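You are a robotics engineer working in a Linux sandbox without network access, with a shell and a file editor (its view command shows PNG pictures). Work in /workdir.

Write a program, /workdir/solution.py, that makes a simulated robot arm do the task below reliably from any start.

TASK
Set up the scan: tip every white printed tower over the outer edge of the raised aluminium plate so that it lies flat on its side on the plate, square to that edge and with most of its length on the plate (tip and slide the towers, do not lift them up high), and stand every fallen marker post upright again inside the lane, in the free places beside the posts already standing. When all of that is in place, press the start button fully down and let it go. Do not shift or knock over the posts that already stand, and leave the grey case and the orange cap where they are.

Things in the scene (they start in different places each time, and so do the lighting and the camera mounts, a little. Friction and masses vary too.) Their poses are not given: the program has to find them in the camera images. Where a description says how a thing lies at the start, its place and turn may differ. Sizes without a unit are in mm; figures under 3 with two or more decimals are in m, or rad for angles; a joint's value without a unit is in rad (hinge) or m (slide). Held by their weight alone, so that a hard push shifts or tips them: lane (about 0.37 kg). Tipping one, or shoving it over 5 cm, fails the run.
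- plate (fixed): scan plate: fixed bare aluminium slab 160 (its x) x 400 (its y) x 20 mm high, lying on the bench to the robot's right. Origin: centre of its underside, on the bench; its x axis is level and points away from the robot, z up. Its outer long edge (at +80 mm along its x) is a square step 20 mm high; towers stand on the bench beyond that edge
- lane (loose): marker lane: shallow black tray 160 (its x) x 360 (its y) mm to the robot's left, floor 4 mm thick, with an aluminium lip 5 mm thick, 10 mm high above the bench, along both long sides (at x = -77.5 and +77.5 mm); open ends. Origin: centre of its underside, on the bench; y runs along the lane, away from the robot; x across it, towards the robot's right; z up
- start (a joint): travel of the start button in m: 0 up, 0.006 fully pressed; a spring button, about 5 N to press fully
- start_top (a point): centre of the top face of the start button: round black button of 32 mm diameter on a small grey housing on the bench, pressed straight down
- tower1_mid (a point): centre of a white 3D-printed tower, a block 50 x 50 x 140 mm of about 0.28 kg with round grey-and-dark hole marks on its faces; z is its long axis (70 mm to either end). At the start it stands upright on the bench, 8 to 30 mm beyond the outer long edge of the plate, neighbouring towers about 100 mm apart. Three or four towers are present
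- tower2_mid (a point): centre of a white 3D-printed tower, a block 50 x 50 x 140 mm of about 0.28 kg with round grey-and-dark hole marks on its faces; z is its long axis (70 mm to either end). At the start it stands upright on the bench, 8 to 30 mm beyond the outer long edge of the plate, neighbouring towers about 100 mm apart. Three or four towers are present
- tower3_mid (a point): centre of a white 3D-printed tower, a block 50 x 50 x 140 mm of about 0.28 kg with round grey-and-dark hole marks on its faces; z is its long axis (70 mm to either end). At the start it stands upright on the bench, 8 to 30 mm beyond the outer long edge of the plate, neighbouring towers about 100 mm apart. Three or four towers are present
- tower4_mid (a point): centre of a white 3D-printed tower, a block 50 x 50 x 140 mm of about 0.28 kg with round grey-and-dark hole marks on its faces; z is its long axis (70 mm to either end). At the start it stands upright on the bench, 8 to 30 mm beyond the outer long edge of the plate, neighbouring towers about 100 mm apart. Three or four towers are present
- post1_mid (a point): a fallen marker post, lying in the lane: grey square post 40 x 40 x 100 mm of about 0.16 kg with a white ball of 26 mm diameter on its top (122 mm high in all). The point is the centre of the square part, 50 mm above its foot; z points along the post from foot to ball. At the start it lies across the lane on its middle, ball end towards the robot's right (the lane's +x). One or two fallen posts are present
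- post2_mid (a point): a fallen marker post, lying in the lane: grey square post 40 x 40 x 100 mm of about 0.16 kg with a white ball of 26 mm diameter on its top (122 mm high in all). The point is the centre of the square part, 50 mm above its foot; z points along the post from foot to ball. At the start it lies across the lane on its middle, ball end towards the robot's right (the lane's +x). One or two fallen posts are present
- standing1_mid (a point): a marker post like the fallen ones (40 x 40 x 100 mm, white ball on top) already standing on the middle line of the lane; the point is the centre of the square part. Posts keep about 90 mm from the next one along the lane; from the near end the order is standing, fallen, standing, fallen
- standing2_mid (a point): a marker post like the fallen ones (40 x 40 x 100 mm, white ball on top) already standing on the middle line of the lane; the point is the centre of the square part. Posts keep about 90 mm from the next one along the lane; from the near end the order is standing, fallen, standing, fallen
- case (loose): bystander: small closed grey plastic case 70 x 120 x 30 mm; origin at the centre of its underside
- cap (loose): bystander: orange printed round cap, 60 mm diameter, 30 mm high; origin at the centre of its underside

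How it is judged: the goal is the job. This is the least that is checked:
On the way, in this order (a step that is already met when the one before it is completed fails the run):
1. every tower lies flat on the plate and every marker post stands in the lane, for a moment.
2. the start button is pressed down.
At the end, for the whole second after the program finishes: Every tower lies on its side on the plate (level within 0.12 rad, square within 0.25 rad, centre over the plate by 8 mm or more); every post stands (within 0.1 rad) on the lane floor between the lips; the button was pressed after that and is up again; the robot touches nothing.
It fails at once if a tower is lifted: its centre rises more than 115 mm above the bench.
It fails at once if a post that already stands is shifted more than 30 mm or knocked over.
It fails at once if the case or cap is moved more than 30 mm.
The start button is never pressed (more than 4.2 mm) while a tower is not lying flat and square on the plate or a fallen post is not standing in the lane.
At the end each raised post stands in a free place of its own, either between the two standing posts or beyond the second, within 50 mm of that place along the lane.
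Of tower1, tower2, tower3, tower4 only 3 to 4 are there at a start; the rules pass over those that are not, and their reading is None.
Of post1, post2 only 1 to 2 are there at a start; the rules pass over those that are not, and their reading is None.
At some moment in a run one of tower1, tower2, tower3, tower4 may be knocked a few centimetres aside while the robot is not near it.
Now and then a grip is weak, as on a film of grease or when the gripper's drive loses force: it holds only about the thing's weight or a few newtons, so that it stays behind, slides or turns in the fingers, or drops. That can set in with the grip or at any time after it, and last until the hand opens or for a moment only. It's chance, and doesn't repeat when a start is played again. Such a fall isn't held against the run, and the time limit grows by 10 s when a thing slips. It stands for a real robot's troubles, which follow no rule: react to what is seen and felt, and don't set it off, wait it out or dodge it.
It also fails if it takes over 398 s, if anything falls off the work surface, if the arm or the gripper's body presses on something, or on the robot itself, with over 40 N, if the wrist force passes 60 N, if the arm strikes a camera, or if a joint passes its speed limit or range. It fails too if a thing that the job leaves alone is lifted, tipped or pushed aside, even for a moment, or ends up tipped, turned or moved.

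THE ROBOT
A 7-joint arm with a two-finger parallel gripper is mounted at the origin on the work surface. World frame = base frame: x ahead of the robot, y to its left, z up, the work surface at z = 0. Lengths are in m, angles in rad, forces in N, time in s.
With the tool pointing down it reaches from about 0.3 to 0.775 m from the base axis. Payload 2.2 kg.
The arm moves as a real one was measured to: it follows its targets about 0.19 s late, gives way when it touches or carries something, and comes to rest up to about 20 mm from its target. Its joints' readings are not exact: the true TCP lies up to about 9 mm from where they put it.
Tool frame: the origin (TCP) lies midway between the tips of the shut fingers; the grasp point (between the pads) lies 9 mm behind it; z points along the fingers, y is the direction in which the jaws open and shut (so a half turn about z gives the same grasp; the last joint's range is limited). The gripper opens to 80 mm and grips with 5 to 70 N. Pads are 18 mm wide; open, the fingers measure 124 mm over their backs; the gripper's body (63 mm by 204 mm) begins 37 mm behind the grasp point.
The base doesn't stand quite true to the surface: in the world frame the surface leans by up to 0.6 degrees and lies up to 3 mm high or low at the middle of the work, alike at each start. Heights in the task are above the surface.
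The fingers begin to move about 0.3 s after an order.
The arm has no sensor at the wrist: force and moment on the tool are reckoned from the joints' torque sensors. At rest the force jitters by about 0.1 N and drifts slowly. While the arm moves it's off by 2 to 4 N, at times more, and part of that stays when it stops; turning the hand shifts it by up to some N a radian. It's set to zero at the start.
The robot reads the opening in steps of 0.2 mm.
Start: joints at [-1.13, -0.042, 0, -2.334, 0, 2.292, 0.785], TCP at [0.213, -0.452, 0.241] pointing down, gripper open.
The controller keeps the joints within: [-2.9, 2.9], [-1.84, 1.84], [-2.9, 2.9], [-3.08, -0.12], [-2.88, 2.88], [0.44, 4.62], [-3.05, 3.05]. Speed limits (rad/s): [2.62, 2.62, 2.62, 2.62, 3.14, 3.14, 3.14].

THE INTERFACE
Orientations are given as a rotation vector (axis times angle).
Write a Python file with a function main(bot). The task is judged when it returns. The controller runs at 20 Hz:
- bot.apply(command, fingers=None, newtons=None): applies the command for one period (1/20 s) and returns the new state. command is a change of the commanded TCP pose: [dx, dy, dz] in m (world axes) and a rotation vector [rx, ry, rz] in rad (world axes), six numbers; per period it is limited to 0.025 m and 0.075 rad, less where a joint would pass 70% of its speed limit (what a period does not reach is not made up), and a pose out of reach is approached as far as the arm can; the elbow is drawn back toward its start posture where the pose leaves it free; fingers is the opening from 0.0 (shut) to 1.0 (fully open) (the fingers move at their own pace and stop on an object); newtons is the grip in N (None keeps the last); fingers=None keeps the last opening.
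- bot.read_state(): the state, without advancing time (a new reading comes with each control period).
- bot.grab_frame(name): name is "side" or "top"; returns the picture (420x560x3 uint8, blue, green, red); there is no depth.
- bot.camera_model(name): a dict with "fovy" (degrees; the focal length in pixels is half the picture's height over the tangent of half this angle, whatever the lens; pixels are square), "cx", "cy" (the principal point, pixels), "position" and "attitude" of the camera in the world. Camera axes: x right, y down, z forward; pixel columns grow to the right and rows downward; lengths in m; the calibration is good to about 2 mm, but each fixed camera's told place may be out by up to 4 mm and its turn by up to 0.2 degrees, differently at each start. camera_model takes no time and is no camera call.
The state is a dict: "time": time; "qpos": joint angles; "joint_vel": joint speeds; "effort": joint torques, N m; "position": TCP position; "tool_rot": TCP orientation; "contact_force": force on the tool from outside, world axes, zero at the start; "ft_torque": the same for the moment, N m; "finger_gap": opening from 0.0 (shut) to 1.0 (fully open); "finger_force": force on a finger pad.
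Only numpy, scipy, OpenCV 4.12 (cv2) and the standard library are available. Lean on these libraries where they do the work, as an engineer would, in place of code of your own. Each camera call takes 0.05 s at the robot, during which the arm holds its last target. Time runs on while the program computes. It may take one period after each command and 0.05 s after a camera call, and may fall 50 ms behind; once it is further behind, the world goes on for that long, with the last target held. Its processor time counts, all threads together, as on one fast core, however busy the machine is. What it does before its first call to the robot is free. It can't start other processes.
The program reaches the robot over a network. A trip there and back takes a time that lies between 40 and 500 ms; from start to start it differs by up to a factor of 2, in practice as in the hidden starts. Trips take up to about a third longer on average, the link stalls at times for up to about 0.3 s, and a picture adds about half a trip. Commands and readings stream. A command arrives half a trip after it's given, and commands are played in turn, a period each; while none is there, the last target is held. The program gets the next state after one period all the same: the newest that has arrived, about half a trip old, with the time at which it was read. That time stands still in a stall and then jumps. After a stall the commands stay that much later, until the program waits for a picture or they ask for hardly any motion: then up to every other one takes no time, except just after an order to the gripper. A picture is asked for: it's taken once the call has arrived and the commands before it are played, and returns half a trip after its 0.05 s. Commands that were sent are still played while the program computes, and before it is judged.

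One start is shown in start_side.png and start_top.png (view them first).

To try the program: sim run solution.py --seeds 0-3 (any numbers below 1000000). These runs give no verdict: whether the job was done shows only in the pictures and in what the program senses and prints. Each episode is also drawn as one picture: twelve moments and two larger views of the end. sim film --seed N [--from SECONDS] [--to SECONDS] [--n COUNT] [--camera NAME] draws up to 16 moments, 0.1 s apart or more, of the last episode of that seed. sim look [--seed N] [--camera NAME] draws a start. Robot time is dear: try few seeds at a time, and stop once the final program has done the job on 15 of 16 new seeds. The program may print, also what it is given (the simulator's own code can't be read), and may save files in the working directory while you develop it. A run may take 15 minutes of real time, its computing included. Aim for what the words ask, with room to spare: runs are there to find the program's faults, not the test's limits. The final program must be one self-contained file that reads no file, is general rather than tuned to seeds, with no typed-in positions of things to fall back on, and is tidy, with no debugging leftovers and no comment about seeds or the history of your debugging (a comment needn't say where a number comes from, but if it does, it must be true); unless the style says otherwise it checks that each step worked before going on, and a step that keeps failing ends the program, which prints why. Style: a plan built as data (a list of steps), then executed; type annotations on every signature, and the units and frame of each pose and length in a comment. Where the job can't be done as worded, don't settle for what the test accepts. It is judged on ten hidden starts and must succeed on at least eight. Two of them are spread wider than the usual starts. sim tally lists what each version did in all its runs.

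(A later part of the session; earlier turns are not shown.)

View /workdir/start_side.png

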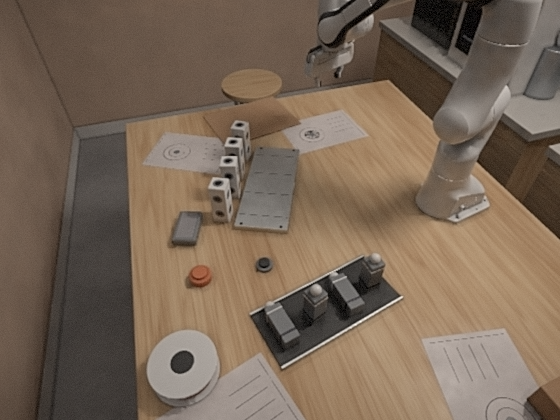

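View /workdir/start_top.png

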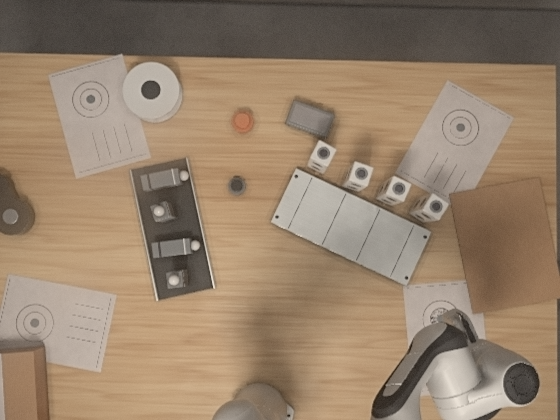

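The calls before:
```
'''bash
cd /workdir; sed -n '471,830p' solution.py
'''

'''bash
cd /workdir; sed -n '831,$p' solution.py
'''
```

```text
FAST, BRISK, SLOW, CREEP = 0.30, 0.12, 0.045, 0.010  # m/s

# The arm's links as modified Denavit-Hartenberg rows: a (m), d (m), alpha (quarter turns).
LINKS = ((0, 0.333, 0), (0, 0, -1), (0, 0.316, 1), (0.0825, 0, 1),
         (-0.0825, 0.384, -1), (0, 0, 1), (0.088, 0.2194, 1))
# True minus read joint angles (rad), fitted to camera sightings of the pads in many postures.
JOINT_ZEROS = np.array([-0.0018, 0.0024, 0.0011, -0.0072, 0.0137, 0.0045, 0.0])


def tcp_pose(joints: Array) -> tuple[Array, Rotation]:
    """The TCP's position (m) and orientation in the base frame for joint angles (rad)."""
    position, turn = np.zeros(3), Rotation.identity()
    for (a, d, alpha), angle in zip(LINKS, joints):
        position = position + turn.apply((a, 0, 0))
        turn = turn * Rotation.from_euler("XZ", (alpha * np.pi / 2, angle))
        position = position + turn.apply((0, 0, d))
    return position, turn * Rotation.from_euler("z", -np.pi / 4)


@dataclass(frozen=True, eq=False)
class Hand:
    """A pose of the gripper with its jaws level."""
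    point: Array       # m, bench: the grasp point
    yaw: float         # rad: heading of the tool's x, square to the jaws
    tilt: float = 0.0  # rad: how far the body leans from upright towards that heading

    @property
    def turn(self) -> Rotation:
        """Rotation from the tool frame to the bench frame."""
        return Rotation.from_euler("ZYX", (self.yaw, self.tilt, np.pi))

    def shifted(self, shift: Array) -> Hand:
        """The pose moved by a vector (m, bench)."""
        return replace(self, point=self.point + shift)

    def at_height(self, height: float) -> Hand:
        """The pose moved straight up or down to a height (m) above the bench."""
        return replace(self, point=np.r_[self.point[:2], height])

    def backed(self, distance: float) -> Hand:
        """The pose drawn back along the fingers by a distance (m)."""
        return self.shifted(-distance * self.turn.apply(UP))


def half_turns(hand: Hand) -> int:
    """How many half turns of the tool bring the last joint nearest to mid-range."""
    return round((np.arctan2(hand.point[1], hand.point[0]) + np.pi / 4 - hand.yaw) / np.pi)


def unwound(path: Sequence[Hand]) -> list[Hand]:
    """The same grasps with the tool half-turned, all alike, to suit the last joint."""
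    turns = half_turns(path[len(path) // 2])
    return [Hand(hand.point, hand.yaw + turns * np.pi, hand.tilt * (-1) ** turns) for hand in path]


class Arm:
    """Moves the hand along paths, correcting for the arm's sag and friction as it goes."""

    def __init__(self, bot: Any) -> None:
        self.bot = bot
        self.state = bot.read_state()
        self.offset = np.zeros(3)  # m: the arm's own reading of a point minus its bench place
        self.trim = np.zeros(6)    # m and rad, base: commanded minus wanted TCP pose
        self.measured = tcp_pose(self.state["qpos"] + JOINT_ZEROS)  # m and rotation, base
        self.sent = np.array(self.state["position"]), Rotation.from_rotvec(self.state["tool_rot"])
        self.trail = deque([self.sent], maxlen=12)  # wanted TCP poses that the arm may still be at
        yaw, tilt, _ = self.sent[1].as_euler("ZYX")
        self.hand = Hand(self.sent[0], yaw, tilt).backed(TIP_AHEAD)  # the pose last asked for
        self.gap, self.newtons = FULL_GAP, 20.0

    def grasp_point(self) -> Array:
        """Where the grasp point is, m, bench."""
        position, turn = self.measured
        return position - TIP_AHEAD * turn.apply(UP) - self.offset

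    def force(self) -> Array:
        """The force on the tool, N, base."""
        return np.array(self.state["contact_force"])

    def opening(self) -> float:
        """The gap between the pads, m."""
        return self.state["finger_gap"] * FULL_GAP

    def error(self, wanted: tuple[Array, Rotation]) -> Array:
        """A wanted TCP pose minus the measured one, m and rad, base."""
        position, turn = self.measured
        return np.r_[wanted[0] - position, (wanted[1] * turn.inv()).as_rotvec()]

    def tick(self, hand: Hand, gain: float | Array = 0.0) -> None:
        """Ask for a pose for one period; the gain (1/s, per axis) trims what lies off the path."""
        turn = hand.turn
        position = hand.point + TIP_AHEAD * turn.apply(UP) + self.offset
        goal = position + self.trim[:3], Rotation.from_rotvec(self.trim[3:]) * turn
        command = np.r_[goal[0] - self.sent[0], (goal[1] * self.sent[1].inv()).as_rotvec()]
        before = self.state["time"]
        self.state = self.bot.apply(command, self.gap / FULL_GAP, self.newtons)
        self.measured = tcp_pose(self.state["qpos"] + JOINT_ZEROS)
        self.hand, self.sent = hand, goal
        self.trail.append((position, turn))
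        if np.any(gain) and self.state["time"] > before:
            # Readings come late, so they are compared with the nearest recent pose.
            scale = np.array([1, 1, 1, TURN_ARM, TURN_ARM, TURN_ARM])
            error = min(map(self.error, self.trail), key=lambda e: np.linalg.norm(e * scale))
            self.trim += gain * PERIOD * np.clip(error, -0.008 / scale, 0.008 / scale)

    def wait(self, seconds: float, gain: float = 0.0) -> None:
        """Hold the pose."""
        for _ in range(round(seconds / PERIOD)):
            self.tick(self.hand, gain)

    def follow(self, path: Sequence[Hand], speed: float, gain: float = 1.5,
               watch: Callable[[], None] | None = None) -> None:
        """Move smoothly through the poses at up to a speed (m/s), calling watch every period."""
        knots = np.array([np.r_[hand.point, hand.yaw, hand.tilt] for hand in [self.hand, *path]])
        steps = np.diff(knots, axis=0)
        lengths = np.maximum(np.linalg.norm(steps[:, :3], axis=1),
                             1.6 * TURN_ARM * np.linalg.norm(steps[:, 3:], axis=1))
        along = np.r_[0, np.cumsum(lengths + 1e-9)]
        cruise = np.ones(int(along[-1] / speed / PERIOD) + 1)
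        pace = np.convolve(cruise, np.hanning(8 + int(30 * speed)))
        for distance in np.cumsum(pace) / pace.sum() * along[-1]:
            pose = np.array([np.interp(distance, along, column) for column in knots.T])
            self.tick(Hand(pose[:3], *pose[3:]), gain)
            if watch:
                watch()

    def guarded(self, path: Sequence[Hand], speed: float, gain: float = 1.5) -> None:
        """Follow a path near things, giving up if the tool meets a hard resistance."""
        def watch() -> None:
            if np.linalg.norm(self.force()) > FORCE_LIMIT:
                raise StepFailed(f"the hand met {np.linalg.norm(self.force()):.0f} N")

        self.follow(path, speed, gain, watch)

    def settle(self, tolerance: float = 0.0015) -> None:
        """Trim until the hand rests within a tolerance (m) of the pose, for 3 s at most."""
        for count in range(60):
            self.tick(self.hand, 1.8)
            error = self.error(self.trail[-1])
            if (count > 6 and np.linalg.norm(error[:3]) < tolerance
                    and np.linalg.norm(error[3:]) < 12 * tolerance):
                return

    def travel(self, goal: Hand, height: float = 0.23) -> None:
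        """Swing round the base to above a pose, with the grasp point at a safe height (m)."""
        start, end = (np.array([np.hypot(*hand.point[:2]), np.arctan2(*hand.point[1::-1]),
                                hand.yaw, hand.tilt]) for hand in (self.hand, goal))
        arc = [Hand(np.array([r * np.cos(a), r * np.sin(a), height]), yaw, tilt)
               for r, a, yaw, tilt in np.linspace(start, end, 12)]
        self.follow(arc, FAST, gain=0.0)

    def set_fingers(self, gap: float, newtons: float) -> None:
        """Order an opening (m) and a grip (N) and wait until the fingers have stopped."""
        self.gap, self.newtons = gap, newtons
        self.wait(0.5)
        recent = deque(maxlen=5)
        for _ in range(50):
            before = self.state["time"]
            self.tick(self.hand)
            if self.state["time"] > before:
                recent.append(self.opening())
            stopped = len(recent) == recent.maxlen and np.ptp(recent) < 0.0005
            gripping = gap < self.opening() and self.state["finger_force"] > 1
            if stopped and (gripping or abs(self.opening() - gap) < 0.002):
                return


# ------------------------------------------------------------------- clearance and paths

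MARGIN = 0.018       # m: room that is ample between the gripper and a thing
FINGER_PLAY = 0.025  # m: how much wider than a thing the jaws open for it
EASY_REACH = 0.690   # m, from shoulder to wrist; the arm is straight at 0.72


@dataclass(frozen=True, eq=False)
class Box:
    """A box in the tool frame."""
    centre: Array  # m
    size: Array    # m
    axes: Array = field(default_factory=lambda: np.eye(3))

    def distance(self, points: Array) -> float:
        """The least signed distance (m) to points in the tool frame."""
        beyond = np.abs((points - self.centre) @ self.axes) - self.size / 2
        return float((np.linalg.norm(np.maximum(beyond, 0), axis=1)
                      + np.minimum(beyond.max(axis=1), 0)).min())


def gripper_boxes(gap: float) -> list[Box]:
    """The body, the wrist and the fingers at an opening (m)."""
    parts = [((0, 0, -0.072), (0.063, 0.204, 0.070)), ((0, 0, -0.135), (0.092, 0.190, 0.060)),
             ((0, 0, -0.235), (0.130, 0.280, 0.140))]
    for side in (-1, 1):
        parts += [((0, side * (gap / 2 + 0.0075), -0.002), (0.018, 0.015, 0.022)),
                  ((0, side * (gap / 2 + 0.011), -0.025), (0.021, 0.022, 0.024))]
    return [Box(np.array(centre), np.array(size)) for centre, size in parts]


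def held_box(thing: Thing, grasp: Hand) -> Box:
    """The box that a thing fills when held by a grasp."""
    axes = grasp.turn.as_matrix()
    return Box((thing.centre - grasp.point) @ axes, np.array(thing.model.size), axes.T @ thing.axes)


def surface_points(things: Iterable[Thing]) -> Array:
    """Points (m, bench) on the tops, sides and balls of things."""
    clouds = []
    for thing in things:
        half = np.array(thing.model.size) / 2
        grid = np.array(list(product(*(np.linspace(-h, h, int(h / 0.005) + 2) for h in half))))
        local = grid[(np.abs(grid[:, :2]) == half[:2]).any(axis=1) | (grid[:, 2] == half[2])]
        if thing.model.ball is not None:
            rays = np.array(list(product((-1, -0.4, 0.4, 1), repeat=3)))
            rays *= BALL_RADIUS / np.linalg.norm(rays, axis=1, keepdims=True)
            local = np.vstack([local, thing.model.ball + rays])
        clouds.append(thing.centre + local @ thing.axes.T)
    return np.vstack(clouds)


def clearance(path: Iterable[Hand], boxes: Sequence[Box], obstacles: Array) -> float:
    """The least distance (m) from the boxes to the obstacle points along a path."""
    return min(box.distance(local) for hand in path
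               for local in [(obstacles - hand.point) @ hand.turn.as_matrix()] for box in boxes)


def between(start: Hand, end: Hand, share: float) -> Hand:
    """The pose a share (0 to 1) of the way from start to end."""
    return Hand(start.point + (end.point - start.point) * share,
                start.yaw + (end.yaw - start.yaw) * share,
                start.tilt + (end.tilt - start.tilt) * share)


def descent(hand: Hand) -> list[Hand]:
    """Poses on the way straight down to a pose."""
    return [hand.shifted(UP * height) for height in (0.09, 0.06, 0.03, 0.0)]


def carry_path(start: Hand, end: Hand, load: Box, floor: float, obstacles: Array) -> list[Hand]:
    """From start to above end, as low as keeps the load over a floor height (m) and all clear."""
    boxes = [*gripper_boxes(load.size[1]), load]
    corners = load.centre + box_corners(load.size) @ load.axes.T
    at_start, at_end = (clearance([hand], boxes, obstacles) - 0.001 for hand in (start, end))
    path = []
    for share in np.linspace(0, 1, 16):
        hand = between(start, end, share)
        hand = hand.at_height(floor - hand.turn.apply(corners)[:, 2].min())
        enough = min(MARGIN, at_start + 0.04 * share, at_end + 0.04 * (1 - share))
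        while clearance([hand], boxes[:3], obstacles) < enough or clearance(
                [hand], boxes[3:], obstacles) < min(0.004, enough):
            hand = hand.shifted(UP * 0.003)
        path.append(hand)
    heights = np.array([hand.point[2] for hand in path])
    humped = np.minimum(np.maximum.accumulate(heights), np.maximum.accumulate(heights[::-1])[::-1])
    return [hand.at_height(height) for hand, height in zip(path, humped)]


def tipping_path(tower: Thing, plate: Thing, slot: float) -> list[Hand]:
    """Grasp, slide to the step, roll over it and slide home, at a slot (m, the plate's y).

    The hand stays upright and the tower pivots between the pads, resting on the step.
    """
    out, up = TOWER_GRASP
    yaw = plate.yaw + wrap(tower.yaw - plate.yaw, np.pi / 2)
    grasp = Hand(replace(tower, yaw=yaw).at(out, 0, up), yaw)
    path = [grasp, grasp.shifted(UP * 0.003)]
    across = TOWER_WIDTH / 2 + out
    for angle in np.linspace(0, np.pi / 2, 19):
        sin, cos = np.sin(angle), np.cos(angle)
        overhang = min((PLATE_TOP - 0.003) / cos, 0.027)  # keeps the foot just off the bench
        x = PLATE_EDGE - (up - overhang) * sin + across * cos
        z = PLATE_TOP + (up - overhang) * cos + across * sin
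        path.append(Hand(plate.at(x, slot, z), plate.yaw))
    home = plate.at(0.005 - (up - TOWER_LENGTH / 2), slot, path[-1].point[2])
    return [*path, Hand(home, plate.yaw)]


def tipping_room(tower: Thing, path: Sequence[Hand], obstacles: Array) -> float:
    """The least room (m) that the gripper, and the tower as it slides, have on a tipping path."""
    slide = [between(path[1], path[2], share) for share in np.linspace(0, 1, 6)]
    load = held_box(tower, path[0])
    return min(clearance([path[0], path[-1]], gripper_boxes(TOWER_WIDTH + FINGER_PLAY), obstacles),
               clearance(slide + path[3:], gripper_boxes(TOWER_WIDTH), obstacles),
               clearance(slide, [load], obstacles) + 0.004)


def overreach(hand: Hand) -> float:
    """How much further (m) than is comfortable a pose takes the wrist from the shoulder."""
    fingers = hand.turn.apply(UP)
    offset, length, _ = LINKS[-1]
    reach = hand.point - (length - TIP_AHEAD) * fingers - LINKS[0][1] * UP
    sideways = np.linalg.norm(np.cross(reach, fingers)) - offset
    return max(0.0, float(np.hypot(reach @ fingers, sideways)) - EASY_REACH)


def raising_ends(post: Thing, goal: Thing, obstacles: Array) -> tuple[float, Hand, Hand]:
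    """The best grasp of a lying post and the pose that stands it at goal, after their room (m).

    The hand leans over the ball, so that its body passes beside the standing posts, and a
    quarter turn about the jaws leaves it leaning the other way. Where that is too far to
    reach, it also swings round to lean along the lane.
    """
    ahead, up = POST_GRASP
    boxes = gripper_boxes(POST_WIDTH + FINGER_PLAY)
    options = []
    for tilt, swing in product(np.arange(0.65, 1.01, 0.05), (0, -np.pi / 2, np.pi / 2)):
        yaw = post.yaw + wrap(goal.yaw - post.yaw, np.pi) + swing
        start = Hand(post.centre + post.axes @ (ahead, 0, up), post.yaw, tilt)
        end = Hand(replace(goal, yaw=yaw).at(-up - 0.010 * np.cos(swing), 0, goal.centre[2] + ahead),
                   yaw, tilt - np.pi / 2 - post.pitch)
        room = clearance([*descent(start), end], boxes, obstacles)
        merit = (min(room, MARGIN) - 0.01 * abs(tilt - 0.75) - 0.005 * abs(swing)
                 - 0.5 * max(overreach(start), overreach(end)))
        options.append((merit, (room, start, end)))
    return max(options, key=lambda option: option[0])[1]


def righting_end(end: Hand, lean: float, obstacles: Array) -> Hand:
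    """The pose that stands a post which would lean by an angle (rad) at the planned end pose.

    The hand comes out more upright, so it may have to stand aside or turn across the lane.
    """
    tilt = end.tilt - np.sign(end.tilt) * lean
    heading = np.array([np.cos(end.yaw), np.sin(end.yaw), 0.0])
    boxes = gripper_boxes(POST_WIDTH + FINGER_PLAY)
    options = [Hand(end.point + heading * np.sign(end.tilt) * aside, end.yaw + turn, tilt)
               for turn in (0, np.pi / 2) for aside in (0, 0.012, 0.024, -0.03)]
    return max(options, key=lambda hand: min(clearance(descent(hand), boxes, obstacles), 0.013))


def span(thing: Thing, grasp: Hand) -> tuple[float, float]:
    """The gap (m) between pads that grip a thing squarely, and as askew as the grasp is."""
    if thing.model is STANDING_POST:  # taken by its ball
        return 2 * BALL_RADIUS, 2 * BALL_RADIUS
    width, skew = thing.model.size[1], abs(wrap(grasp.yaw - thing.yaw, np.pi / 2))
    return width, width / np.cos(skew) + PAD_BLOCK[0] * np.tan(skew)


def opening_for(thing: Thing, grasp: Hand) -> float:
    """How far (m) the jaws open for a grasp."""
    return min(span(thing, grasp)[1] + FINGER_PLAY, FULL_GAP)


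def shifting_ends(thing: Thing, goal: Thing, obstacles: Array) -> tuple[float, Hand, Hand]:
    """The roomiest grasp of a thing and the pose that puts it at goal, after their room (m).

    A post may be gripped askew. The pads may or may not square it, so half the skew is allowed for.
    """
    if thing.model is STANDING_TOWER:  # grasps: x, z (m, thing frame); yaw, skew, tilt (rad)
        grasps = [(0, 0.052, yaw, 0, 0) for yaw in (0, np.pi / 2)]
    elif thing.model is STANDING_POST:
        grasps = [(0, BALL_AHEAD, yaw, 0, 0) for yaw in (0, np.pi / 2)]
    elif thing.model is LYING_TOWER:
        holds = [(0, 0), (-0.05, 0), (0.05, 0), (-0.05, -0.45), (0.05, 0.45)]
        grasps = [(x, 0.008, 0, 0, tilt) for x, tilt in holds]
    else:
        holds = [(0, 0), *((side * 0.039, side * tilt) for tilt in (0.7, 0.9) for side in (1, -1))]
        grasps = [(x, POST_GRASP[1], 0, skew, tilt)
                  for skew in (0, -0.2, 0.2, -0.4, 0.4, -0.6, 0.6) for x, tilt in holds]
    symmetry = np.pi / 2 if thing.model in (STANDING_TOWER, STANDING_POST) else np.pi
    goal = replace(goal, yaw=thing.yaw + wrap(goal.yaw - thing.yaw, symmetry))
```

```text
    options = []
    for x, z, yaw, skew, tilt in grasps:
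        start, end = (Hand(at.centre + at.axes @ (x, 0, z), at.yaw + yaw + askew, tilt + at.pitch)
                      for at, askew in ((thing, skew), (goal, skew / 2)))
        boxes = gripper_boxes(opening_for(thing, start))
        room = clearance(descent(start) + descent(end), boxes, obstacles)
        options.append((min(room, 0.012) - 0.005 * abs(skew), (room, start, end)))
    return max(options, key=lambda option: option[0])[1]


def relaying(post: Thing, place: Thing, obstacles: Array) -> tuple[float, Thing]:
    """The best pose that a lying post can be moved to at its place, after the room (m) for that.

    The nearer it lies to square across the lane, the better.
    """
    askew = wrap(post.yaw - place.yaw, np.pi)
    ballward = np.sign(np.cos(post.yaw - place.yaw))
    goals = [replace(place, centre=place.at(x * ballward, 0, place.centre[2]),
                     yaw=post.yaw - askew + np.sign(askew) * yaw)
             for yaw, x in ((0, 0.010), (0, 0), (0.4, 0.020), (0.4, 0), (0.7, 0.022), (0.7, -0.030))
             if yaw < abs(askew) + 0.1]
    goals = [goal for goal in goals if np.linalg.norm(goal.centre - post.centre) > 0.004
             or abs(goal.yaw - post.yaw) > 0.08]
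    options = []
    for goal in goals:
        options.append((shifting_ends(post, goal, obstacles)[0], goal))
        if options[-1][0] > 0.008:
            break
    return max(options, key=lambda option: option[0])


# --------------------------------------------------------------------------------- scene

CAMERAS = ("top", "side")
SLOTS = (0.15, 0.05, -0.05, -0.15)  # m, the plate's y: where the towers are laid


def pair_up(positions: Sequence[float], places: Sequence[float]) -> dict[int, int]:
    """For each place that gets one, the index of its nearest position (m), none used twice."""
    return dict(zip(*linear_sum_assignment(np.subtract.outer(places, positions) ** 2)))


class Scene:
    """What the cameras last showed, with the arm out of the way."""

    def __init__(self, bot: Any) -> None:
        self.bot = bot
        pictures = [bot.grab_frame(name) for name in CAMERAS]
        told = [told_camera(bot.camera_model(name), len(picture))
                for name, picture in zip(CAMERAS, pictures)]
        views = [View.of(camera, picture) for camera, picture in zip(told, pictures)]
        plate, lane = find_slab(views[0], PLATE, -1), find_slab(views[0], LANE, +1)
        views = align_cameras(told, views, [plate, lane], 7.0)
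        things = [refine(views, plate), *find_towers(views, plate), *find_posts(views, lane)]
        self.views = align_cameras(told, views, things, 2.0)
        top = self.views[0]
        self.plate, self.lane = refine([top], plate), refine([top], lane)
        self.case, self.cap = find_slab(top, CASE), find_round(self.views, CAP, self.lane, [])
        self.towers = find_towers(self.views, self.plate)
        posts = find_posts(self.views, self.lane)
        self.markers = [post for post in posts if post.model is STANDING_POST]  # to be left alone
        self.posts = [post for post in posts if post.model is LYING_POST]       # to be raised
        if len(self.towers) not in (3, 4) or len(self.markers) != 2 or len(self.posts) not in (1, 2):
            raise StepFailed(f"saw {len(self.towers)} towers, {len(self.markers)} standing posts "
                             f"and {len(self.posts)} fallen posts")
        self.tower_count = len(self.towers)
        self.button = self.find_button()
        near, far = sorted(self.lane.local(marker.centre)[1] for marker in self.markers)
        self.places = ((near + far) / 2, far + POST_PITCH)  # m, the lane's y: the free places

    def snap(self) -> list[View]:
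        """Fresh views from both cameras."""
        return [View.of(view.camera, self.bot.grab_frame(name))
                for view, name in zip(self.views, CAMERAS)]

    def update(self) -> None:
        """Find the towers and posts again; all of them must be accounted for."""
        self.views = self.snap()
        towers = find_towers(self.views, self.plate)
        if len(towers) < self.tower_count:  # one that is known to be there may be in glare
            towers = find_towers(self.views, self.plate, 0.48)[:self.tower_count]
        posts = [post for post in find_posts(self.views, self.lane)
                 if not any(overlap(post, marker) for marker in self.markers)]
        if len(towers) < self.tower_count or len(posts) < len(self.posts):
            raise StepFailed(f"only {len(towers)} of {self.tower_count} towers and "
                             f"{len(posts)} of {len(self.posts)} posts are to be seen")
        self.towers, self.posts = towers[:len(SLOTS)], posts[:len(self.posts)]
        self.button = self.find_button() or self.button

    def find_button(self) -> Thing | None:
        """The start button, unless it is hidden."""
        return find_round(self.views, BUTTON, self.lane, [self.plate, *self.things()])

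    def things(self) -> list[Thing]:
        """Every loose thing that the arm might touch."""
        return list(filter(None, [*self.towers, *self.posts, *self.markers, self.case, self.cap]))

    def obstacles(self, but: Thing) -> Array:
        """Surface points (m, bench) of the loose things and the button around a thing."""
        return surface_points(thing for thing in [*self.things(), self.button]
                              if thing not in (but, None)
                              and np.linalg.norm(thing.centre - but.centre) < 0.5)

    def slotted_towers(self) -> list[tuple[Thing, float]]:
        """Each tower with the slot (m, the plate's y) that it belongs in."""
        pairs = pair_up([self.plate.local(tower.centre)[1] for tower in self.towers], SLOTS)
        return [(self.towers[index], SLOTS[slot]) for slot, index in pairs.items()]

    def post_for(self, place: int) -> Thing | None:
        """The post that belongs in a free place, if any."""
        pairs = pair_up([self.lane.local(post.centre)[1] for post in self.posts], self.places)
        return self.posts[pairs[place]] if place in pairs else None

    def tower_lies_well(self, tower: Thing) -> bool:
        """Whether a tower lies flat, square and well over the plate."""
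        x, y, _ = self.plate.local(tower.centre)
        return (tower.model is LYING_TOWER and abs(x) < PLATE_EDGE - 0.025 and abs(y) < 0.18
                and abs(tower.centre[2] - PLATE_TOP - TOWER_WIDTH / 2) < 0.010
                and abs(tower.pitch) < 0.12 and abs(wrap(tower.yaw - self.plate.yaw, np.pi)) < 0.15)

    def towers_done(self, count: int) -> bool:
        """Whether that many towers lie well, or all if there are fewer."""
        return sum(map(self.tower_lies_well, self.towers)) >= min(count, len(self.towers))

    def place_done(self, place: int) -> bool:
        """Whether a free place's post, if it has one, stands there clear of the lips."""
        post = self.post_for(place)
        if post is None:
            return True
        x, y, _ = self.lane.local(post.centre)
        return (post.model is STANDING_POST and abs(x) < LANE_INSIDE - 0.032
                and abs(y - self.places[place]) < 0.030)


# -------------------------------------------------------------------------------- skills

PARK = Hand(np.array([0.057, -0.467, 0.23]), -0.67)  # out of both cameras' view of the work
TOWER_CEILING = 0.100  # m above the bench: a tower's centre is never planned higher
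POST_CARRY = 0.014  # m above the bench: a carried post stays just clear of the lane's lips
PIVOT_GRIP, FIRM_GRIP = 14.0, 45.0  # N: lets a tower turn between the pads; holds a thing fast


def showing_poses(views: Sequence[View], site: Thing) -> list[Hand]:
    """Poses near a site that show both cameras the pads against a light ground, best first."""
    window = np.array(list(product(range(-12, 13, 3), repeat=2)))  # px
    levels = [np.median(view.channels[..., 0]) for view in views]
    options = []
    for radius, bearing in product(np.arange(0.52, 0.67, 0.02), np.arange(-0.7, 0.7, 0.04)):
        point = np.array([radius * np.cos(bearing), radius * np.sin(bearing), PARK.point[2]])
        yaw = np.arctan2(*(point - views[1].camera.position)[1::-1])  # fingers towards the camera
        if abs(yaw - bearing + np.pi / 2) < 0.55:  # pointing along the arm would twist its wrist
            darkest = min(view.sample(view.camera.project(point) + window)[:, 0].min() - level
                          for view, level in zip(views, levels))
            merit = min(darkest, -0.15) - np.linalg.norm((point - site.centre)[:2])
            options.append((merit, Hand(point, yaw, 1.2)))
    return [hand for _, hand in sorted(options, key=lambda option: -option[0])[::4]]


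class Job:
    """The skills that the plan is made of."""

    def __init__(self, arm: Arm, scene: Scene) -> None:
        self.arm, self.scene = arm, scene
        self.offsets: dict[Model, Array] = {}  # the arm's offset (m) at the plate and the lane
        self.showings = {site.model: cycle(showing_poses(scene.views, site))
                         for site in (scene.plate, scene.lane)}
        self.righted: set[int] = set()  # a misread lean must not topple the same post twice
        self.pressed = False

    def approach(self, hand: Hand, gap: float) -> None:
        """Go to above a pose, opening the jaws to a gap (m) on the way."""
        self.arm.gap = gap
        self.arm.travel(hand)
        self.arm.settle(0.003)

    def withdraw(self) -> None:
        """Let go, rise, and leave the cameras a clear view."""
        arm = self.arm
        if arm.gap == 0 and arm.opening() > 0.01:
            arm.set_fingers(min(arm.opening() + FINGER_PLAY, FULL_GAP), arm.newtons)
        if arm.hand.point[2] < 0.17:
            arm.follow([arm.hand.shifted(UP * 0.030)], 0.03, gain=2.0)
            arm.follow([arm.hand.at_height(0.19)], BRISK)
        arm.travel(PARK)
        arm.wait(0.3)

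    def press_down(self, newtons: float, depth: float) -> float:
        """Creep down, by a depth (m) at most, until the tool meets a force (N); then ease off.

        Returns the height (m) of the grasp point at that force.
        """
        arm = self.arm
        rest, lowest = arm.force()[2], arm.grasp_point()[2] - depth
        all_but_height = np.array([1.5, 1.5, 0.0, 1.0, 1.0, 1.0])  # trim gains, 1/s
        while arm.grasp_point()[2] > lowest and arm.hand.point[2] > lowest - 0.040:
            arm.tick(arm.hand.shifted(-UP * CREEP * PERIOD), all_but_height)
            if arm.force()[2] - rest > newtons:
                height = arm.grasp_point()[2]
                arm.follow([arm.hand.at_height(height - 0.001)], SLOW, gain=0.0)
                return height
        raise StepFailed("nothing met the hand on its way down")

    def sight_hand(self, site: Thing) -> Array:
        """The arm's offset (m) near a thing, found by showing the shut pads to both cameras."""
        arm = self.arm
        arm.offset = np.zeros(3)
        self.approach(next(self.showings[site.model]), 0.0)
        arm.wait(0.5)
        views = self.scene.snap()
        arm.wait(PERIOD)
        point, turn = arm.grasp_point(), arm.measured[1]
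        pixels, scores = zip(*(find_pads(view, point, turn) for view in views))
        fit = least_squares(lambda offset: np.concatenate(
            [view.camera.project(point - offset) - pixel for view, pixel in zip(views, pixels)]),
            np.zeros(3))
        if min(scores) < 0.25 or np.abs(fit.fun).max() > 0.8 or np.linalg.norm(fit.x) > 0.025:
            raise StepFailed("the cameras do not agree on where the pads are")
        return fit.x

    def calibrate(self, site: Thing, contact: Hand) -> None:
        """Measure the arm's offset at a site by sight, then its height by touch at a pose."""
        arm = self.arm
        arm.offset = self.sight_hand(site)
        above = contact.shifted(UP * 0.018)
        arm.travel(above)
        arm.guarded([above], BRISK)
        arm.settle(0.003)
        error = self.press_down(6.0, 0.030) - contact.point[2]
        if abs(error) > 0.012:
            raise StepFailed(f"touch and sight differ by {error * 1000:.0f} mm in height")
        self.offsets[site.model] = arm.offset + UP * error

    def calibrate_at_plate(self) -> None:
        """Measure the arm's offset at the plate, touching a bare part of it."""
        plate = self.scene.plate
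        obstacles, boxes = self.scene.obstacles(but=plate), gripper_boxes(0.0)
        spots = [Hand(plate.at(x, y, PLATE_TOP + TIP_AHEAD), plate.yaw + turn)
                 for turn, x, y in product((0, np.pi / 2), (0, -0.05), (0, 0.1, -0.1))]
        self.calibrate(plate, max(spots, key=lambda hand: min(
            clearance([hand], boxes, obstacles), 0.03)))

    def calibrate_at_lane(self) -> None:
        """Measure the arm's offset at the lane, touching the middle of a fallen post."""
        lane, post = self.scene.lane, self.scene.posts[0]
        point = post.at(0, 0, LANE_FLOOR + POST_WIDTH + TIP_AHEAD)
        self.calibrate(lane, *unwound([Hand(point, lane.yaw + np.pi / 2)]))

    def take(self, thing: Thing, grasp: Hand, newtons: float) -> Callable[[], None]:
        """Grip a thing with a force (N); returns a check that it is still held."""
        arm = self.arm
        square, askew = span(thing, grasp)
        self.pressed = False
        self.approach(grasp, opening_for(thing, grasp))
        if thing.model is STANDING_TOWER:
            before, now = (support(views[1], thing) for views in (self.scene.views, self.scene.snap()))
            if now < 0.5 * before:
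                raise StepFailed("the tower has moved since it was seen")
        arm.guarded([grasp.shifted(UP * 0.015)], 0.09)
        arm.guarded([grasp], SLOW)
        arm.settle()
        arm.set_fingers(0.0, newtons)

        def check() -> None:
            if not square - 0.006 < arm.opening() < askew + 0.008:
                raise StepFailed(f"the {thing.model.name} is not held: the jaws are "
                                 f"{arm.opening() * 1000:.0f} mm apart")
            if np.linalg.norm(arm.force()) > FORCE_LIMIT:
                raise StepFailed(f"the {thing.model.name} is jammed")

        check()
        return check

    def carry(self, path: Sequence[Hand], end: Hand, held: Callable[[], None]) -> None:
        """Carry what is held along a path and come to rest just above the end pose."""
        self.arm.follow([*path, end.shifted(UP * 0.008)], 0.06, watch=held)
        self.arm.settle()
        held()

    def set_down(self) -> None:
        """Lower what is held until it rests."""
        self.press_down(3.5, 0.016)

    def shift(self, thing: Thing, goal: Thing, obstacles: Array, floor: float,
              least_room: float) -> None:
        """Move a thing to a goal, its underside at a floor height (m), given the room (m)."""
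        room, start, end = shifting_ends(thing, goal, obstacles)
        if room < least_room:
            raise StepFailed(f"there is no room to grip the {thing.model.name}")
        path = carry_path(start, end, held_box(thing, start), floor, obstacles)
        highest = thing.centre[2] + max(hand.point[2] for hand in path) - start.point[2]
        if thing.model in (STANDING_TOWER, LYING_TOWER) and highest > TOWER_CEILING:
            raise StepFailed("the tower cannot be moved without lifting it high")
        start, *path, end = unwound([start, *path, end])
        self.carry(path, end, self.take(thing, start, FIRM_GRIP))
        self.set_down()

    def shift_tower(self, tower: Thing, slot: float) -> None:
        """Bring a tower to its slot (m): before the step if it stands, on the plate if it lies."""
        plate = self.scene.plate
        if tower.model is STANDING_TOWER:
            x, rest, floor = PLATE_EDGE + 0.045, 0.0, 0.005
        else:
            x, rest, floor = 0.005, PLATE_TOP, PLATE_TOP + 0.006
        goal = Thing(tower.model, plate.at(x, slot, rest + tower.model.size[2] / 2), plate.yaw)
        self.shift(tower, goal, self.scene.obstacles(but=tower), floor, -0.008)

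    def lay_tower(self) -> None:
        """Tip a tower that has room; else straighten one that lies badly or is in the way."""
        scene, towers = self.scene, self.scene.slotted_towers()
        self.arm.offset = self.offsets[PLATE]
        for tower, slot in towers:
            if tower.model is STANDING_TOWER:
                path = tipping_path(tower, scene.plate, slot)
                room = tipping_room(tower, path, scene.obstacles(but=tower))
                if room > 0.003:
                    return self.tip(tower, unwound(path))
        for tower, slot in towers:
            if tower.model is LYING_TOWER and not scene.tower_lies_well(tower):
                return self.shift_tower(tower, slot)
        self.shift_tower(*max(towers, key=lambda pair: abs(
            scene.plate.local(pair[0].centre)[1] - pair[1])))

    def tip(self, tower: Thing, path: Sequence[Hand]) -> None:
        """Take a standing tower lightly by its top and follow its tipping path."""
        held = self.take(tower, path[0], PIVOT_GRIP)
        self.arm.follow(path[1:], SLOW, watch=held)
        self.arm.wait(0.4)

    def raise_post(self, place: int) -> None:
        """Stand a free place's post there, or first move it to where it can be gripped."""
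        scene, post, lane = self.scene, self.scene.post_for(place), self.scene.lane
        self.arm.offset = self.offsets[LANE]

        def in_place(model: Model) -> Thing:
            return Thing(model, lane.at(0, scene.places[place], LANE_FLOOR + model.size[2] / 2), lane.yaw)

        obstacles = scene.obstacles(but=post)
        if post.model is STANDING_POST:
            return self.shift(post, in_place(STANDING_POST), obstacles, POST_CARRY, 0.002)
        flat = abs(post.pitch) < 0.1 and abs(lane.local(post.centre)[0]) < LANE_INSIDE - POST_LENGTH / 2
        if flat:
            post = Thing(LYING_POST, post.at(0, 0, LANE_FLOOR + POST_WIDTH / 2), post.yaw)
        room, start, end = raising_ends(post, in_place(STANDING_POST), obstacles)
        if room < 0.009:
            room_to_move, goal = relaying(post, in_place(LYING_POST), obstacles)
            room_after = raising_ends(goal, in_place(STANDING_POST), obstacles)[0]
            if room < 0.004 or min(room_to_move, room_after) > room + 0.002:
                return self.shift(post, goal, obstacles, POST_CARRY, 0.002)
        path = carry_path(start, end, held_box(post, start), POST_CARRY, obstacles)
        start, *path, end = unwound([start, *path, end])
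        held = self.take(post, start, FIRM_GRIP)
        self.carry(path, end, held)
        self.right_post(place, end, held, obstacles)
        self.set_down()

    def right_post(self, place: int, end: Hand, held: Callable[[], None], obstacles: Array) -> None:
        """Look whether the post has turned in the fingers on its way to the end pose; undo that."""
        hand = self.arm.hand
        sight = hand.point - self.scene.views[0].camera.position
        hidden = sight @ hand.turn.apply(UP) > np.cos(0.62) * np.linalg.norm(sight)
        if hidden or place in self.righted:
            return
        lean, post = find_held_post(self.scene.snap()[0], hand, end.yaw + np.pi * (end.tilt > 0))
        if lean > 0.17:
            print(f"         the post has turned {lean:.2f} rad in the fingers")
            self.righted.add(place)
            end = righting_end(end, lean, obstacles)
            self.carry(carry_path(hand, end, held_box(post, hand), POST_CARRY, obstacles), end, held)

    def press_button(self) -> None:
        """Press the start button onto its stop with the shut fingers."""
        arm, scene = self.arm, self.scene
        if scene.button is None:
            raise StepFailed("the start button is not to be seen")
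        arm.offset = (self.offsets[PLATE] + self.offsets[LANE]) / 2
        point = scene.button.at(0, 0, BUTTON_TOP + TIP_AHEAD)
        obstacles, boxes = scene.obstacles(but=scene.button), gripper_boxes(0.0)
        hand = max((Hand(point - UP * 0.008, yaw) for yaw in np.arange(0, np.pi, 0.2)),
                   key=lambda hand: clearance([hand], boxes, obstacles))
        above, = unwound([hand.at_height(point[2] + 0.015)])
        self.approach(above, 0.0)
        arm.guarded([above], BRISK)
        arm.settle()
        stroke = point[2] - self.press_down(13.0, 0.032)
        if abs(stroke - BUTTON_STROKE) > 0.004:
            raise StepFailed(f"the fingers stopped {stroke * 1000:.0f} mm below the button's top")
        self.pressed = True


# ---------------------------------------------------------------------------------- plan

ATTEMPTS = 5  # of a step, before the program gives up


@dataclass(frozen=True)
class Step:
    """A step of the plan: what to do, and how to tell that it is done."""
    name: str
    act: Callable[[], None]
    done: Callable[[], bool]


def build_plan(job: Job) -> list[Step]:
    """The job as a list of steps."""
    scene = job.scene
    return [
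        Step("calibrate at the lane", job.calibrate_at_lane, lambda: LANE in job.offsets),
        *(Step(f"raise the post of place {place + 1}", partial(job.raise_post, place),
               partial(scene.place_done, place)) for place in range(len(scene.places))),
        Step("calibrate at the plate", job.calibrate_at_plate, lambda: PLATE in job.offsets),
        *(Step(f"lay tower {count}", job.lay_tower, partial(scene.towers_done, count))
          for count in range(1, len(SLOTS) + 1)),
        Step("press the start button", job.press_button, lambda: job.pressed),
    ]


def persist(look: Callable[[], Any]) -> Any:
    """The result of a look, repeated if it fails."""
    for _ in range(2):
        try:
            return look()
        except StepFailed as trouble:
            print(f"looking again: {trouble}")
    return look()


def execute(plan: Sequence[Step], job: Job) -> None:
    """Do the first step that is not done and look again, until all are done."""
    attempts: Counter[str] = Counter()
    while step := next((step for step in plan if not step.done()), None):
        attempts[step.name] += 1
        if attempts[step.name] > ATTEMPTS:
            raise StepFailed(f"could not {step.name} in {ATTEMPTS} attempts")
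        print(f"{job.arm.state['time']:5.1f} s: {step.name}")
        try:
            step.act()
        except StepFailed as trouble:
            print(f"         went wrong: {trouble}")
        job.withdraw()
        persist(job.scene.update)


def main(bot: Any) -> None:
    """Do the job, or print why it was given up."""
    arm = Arm(bot)
    arm.travel(PARK)
    arm.wait(0.3)
    try:
        job = Job(arm, persist(partial(Scene, bot)))
        execute(build_plan(job), job)
        print(f"{arm.state['time']:5.1f} s: done")
    except StepFailed as trouble:
        print(f"gave up: {trouble}")
```

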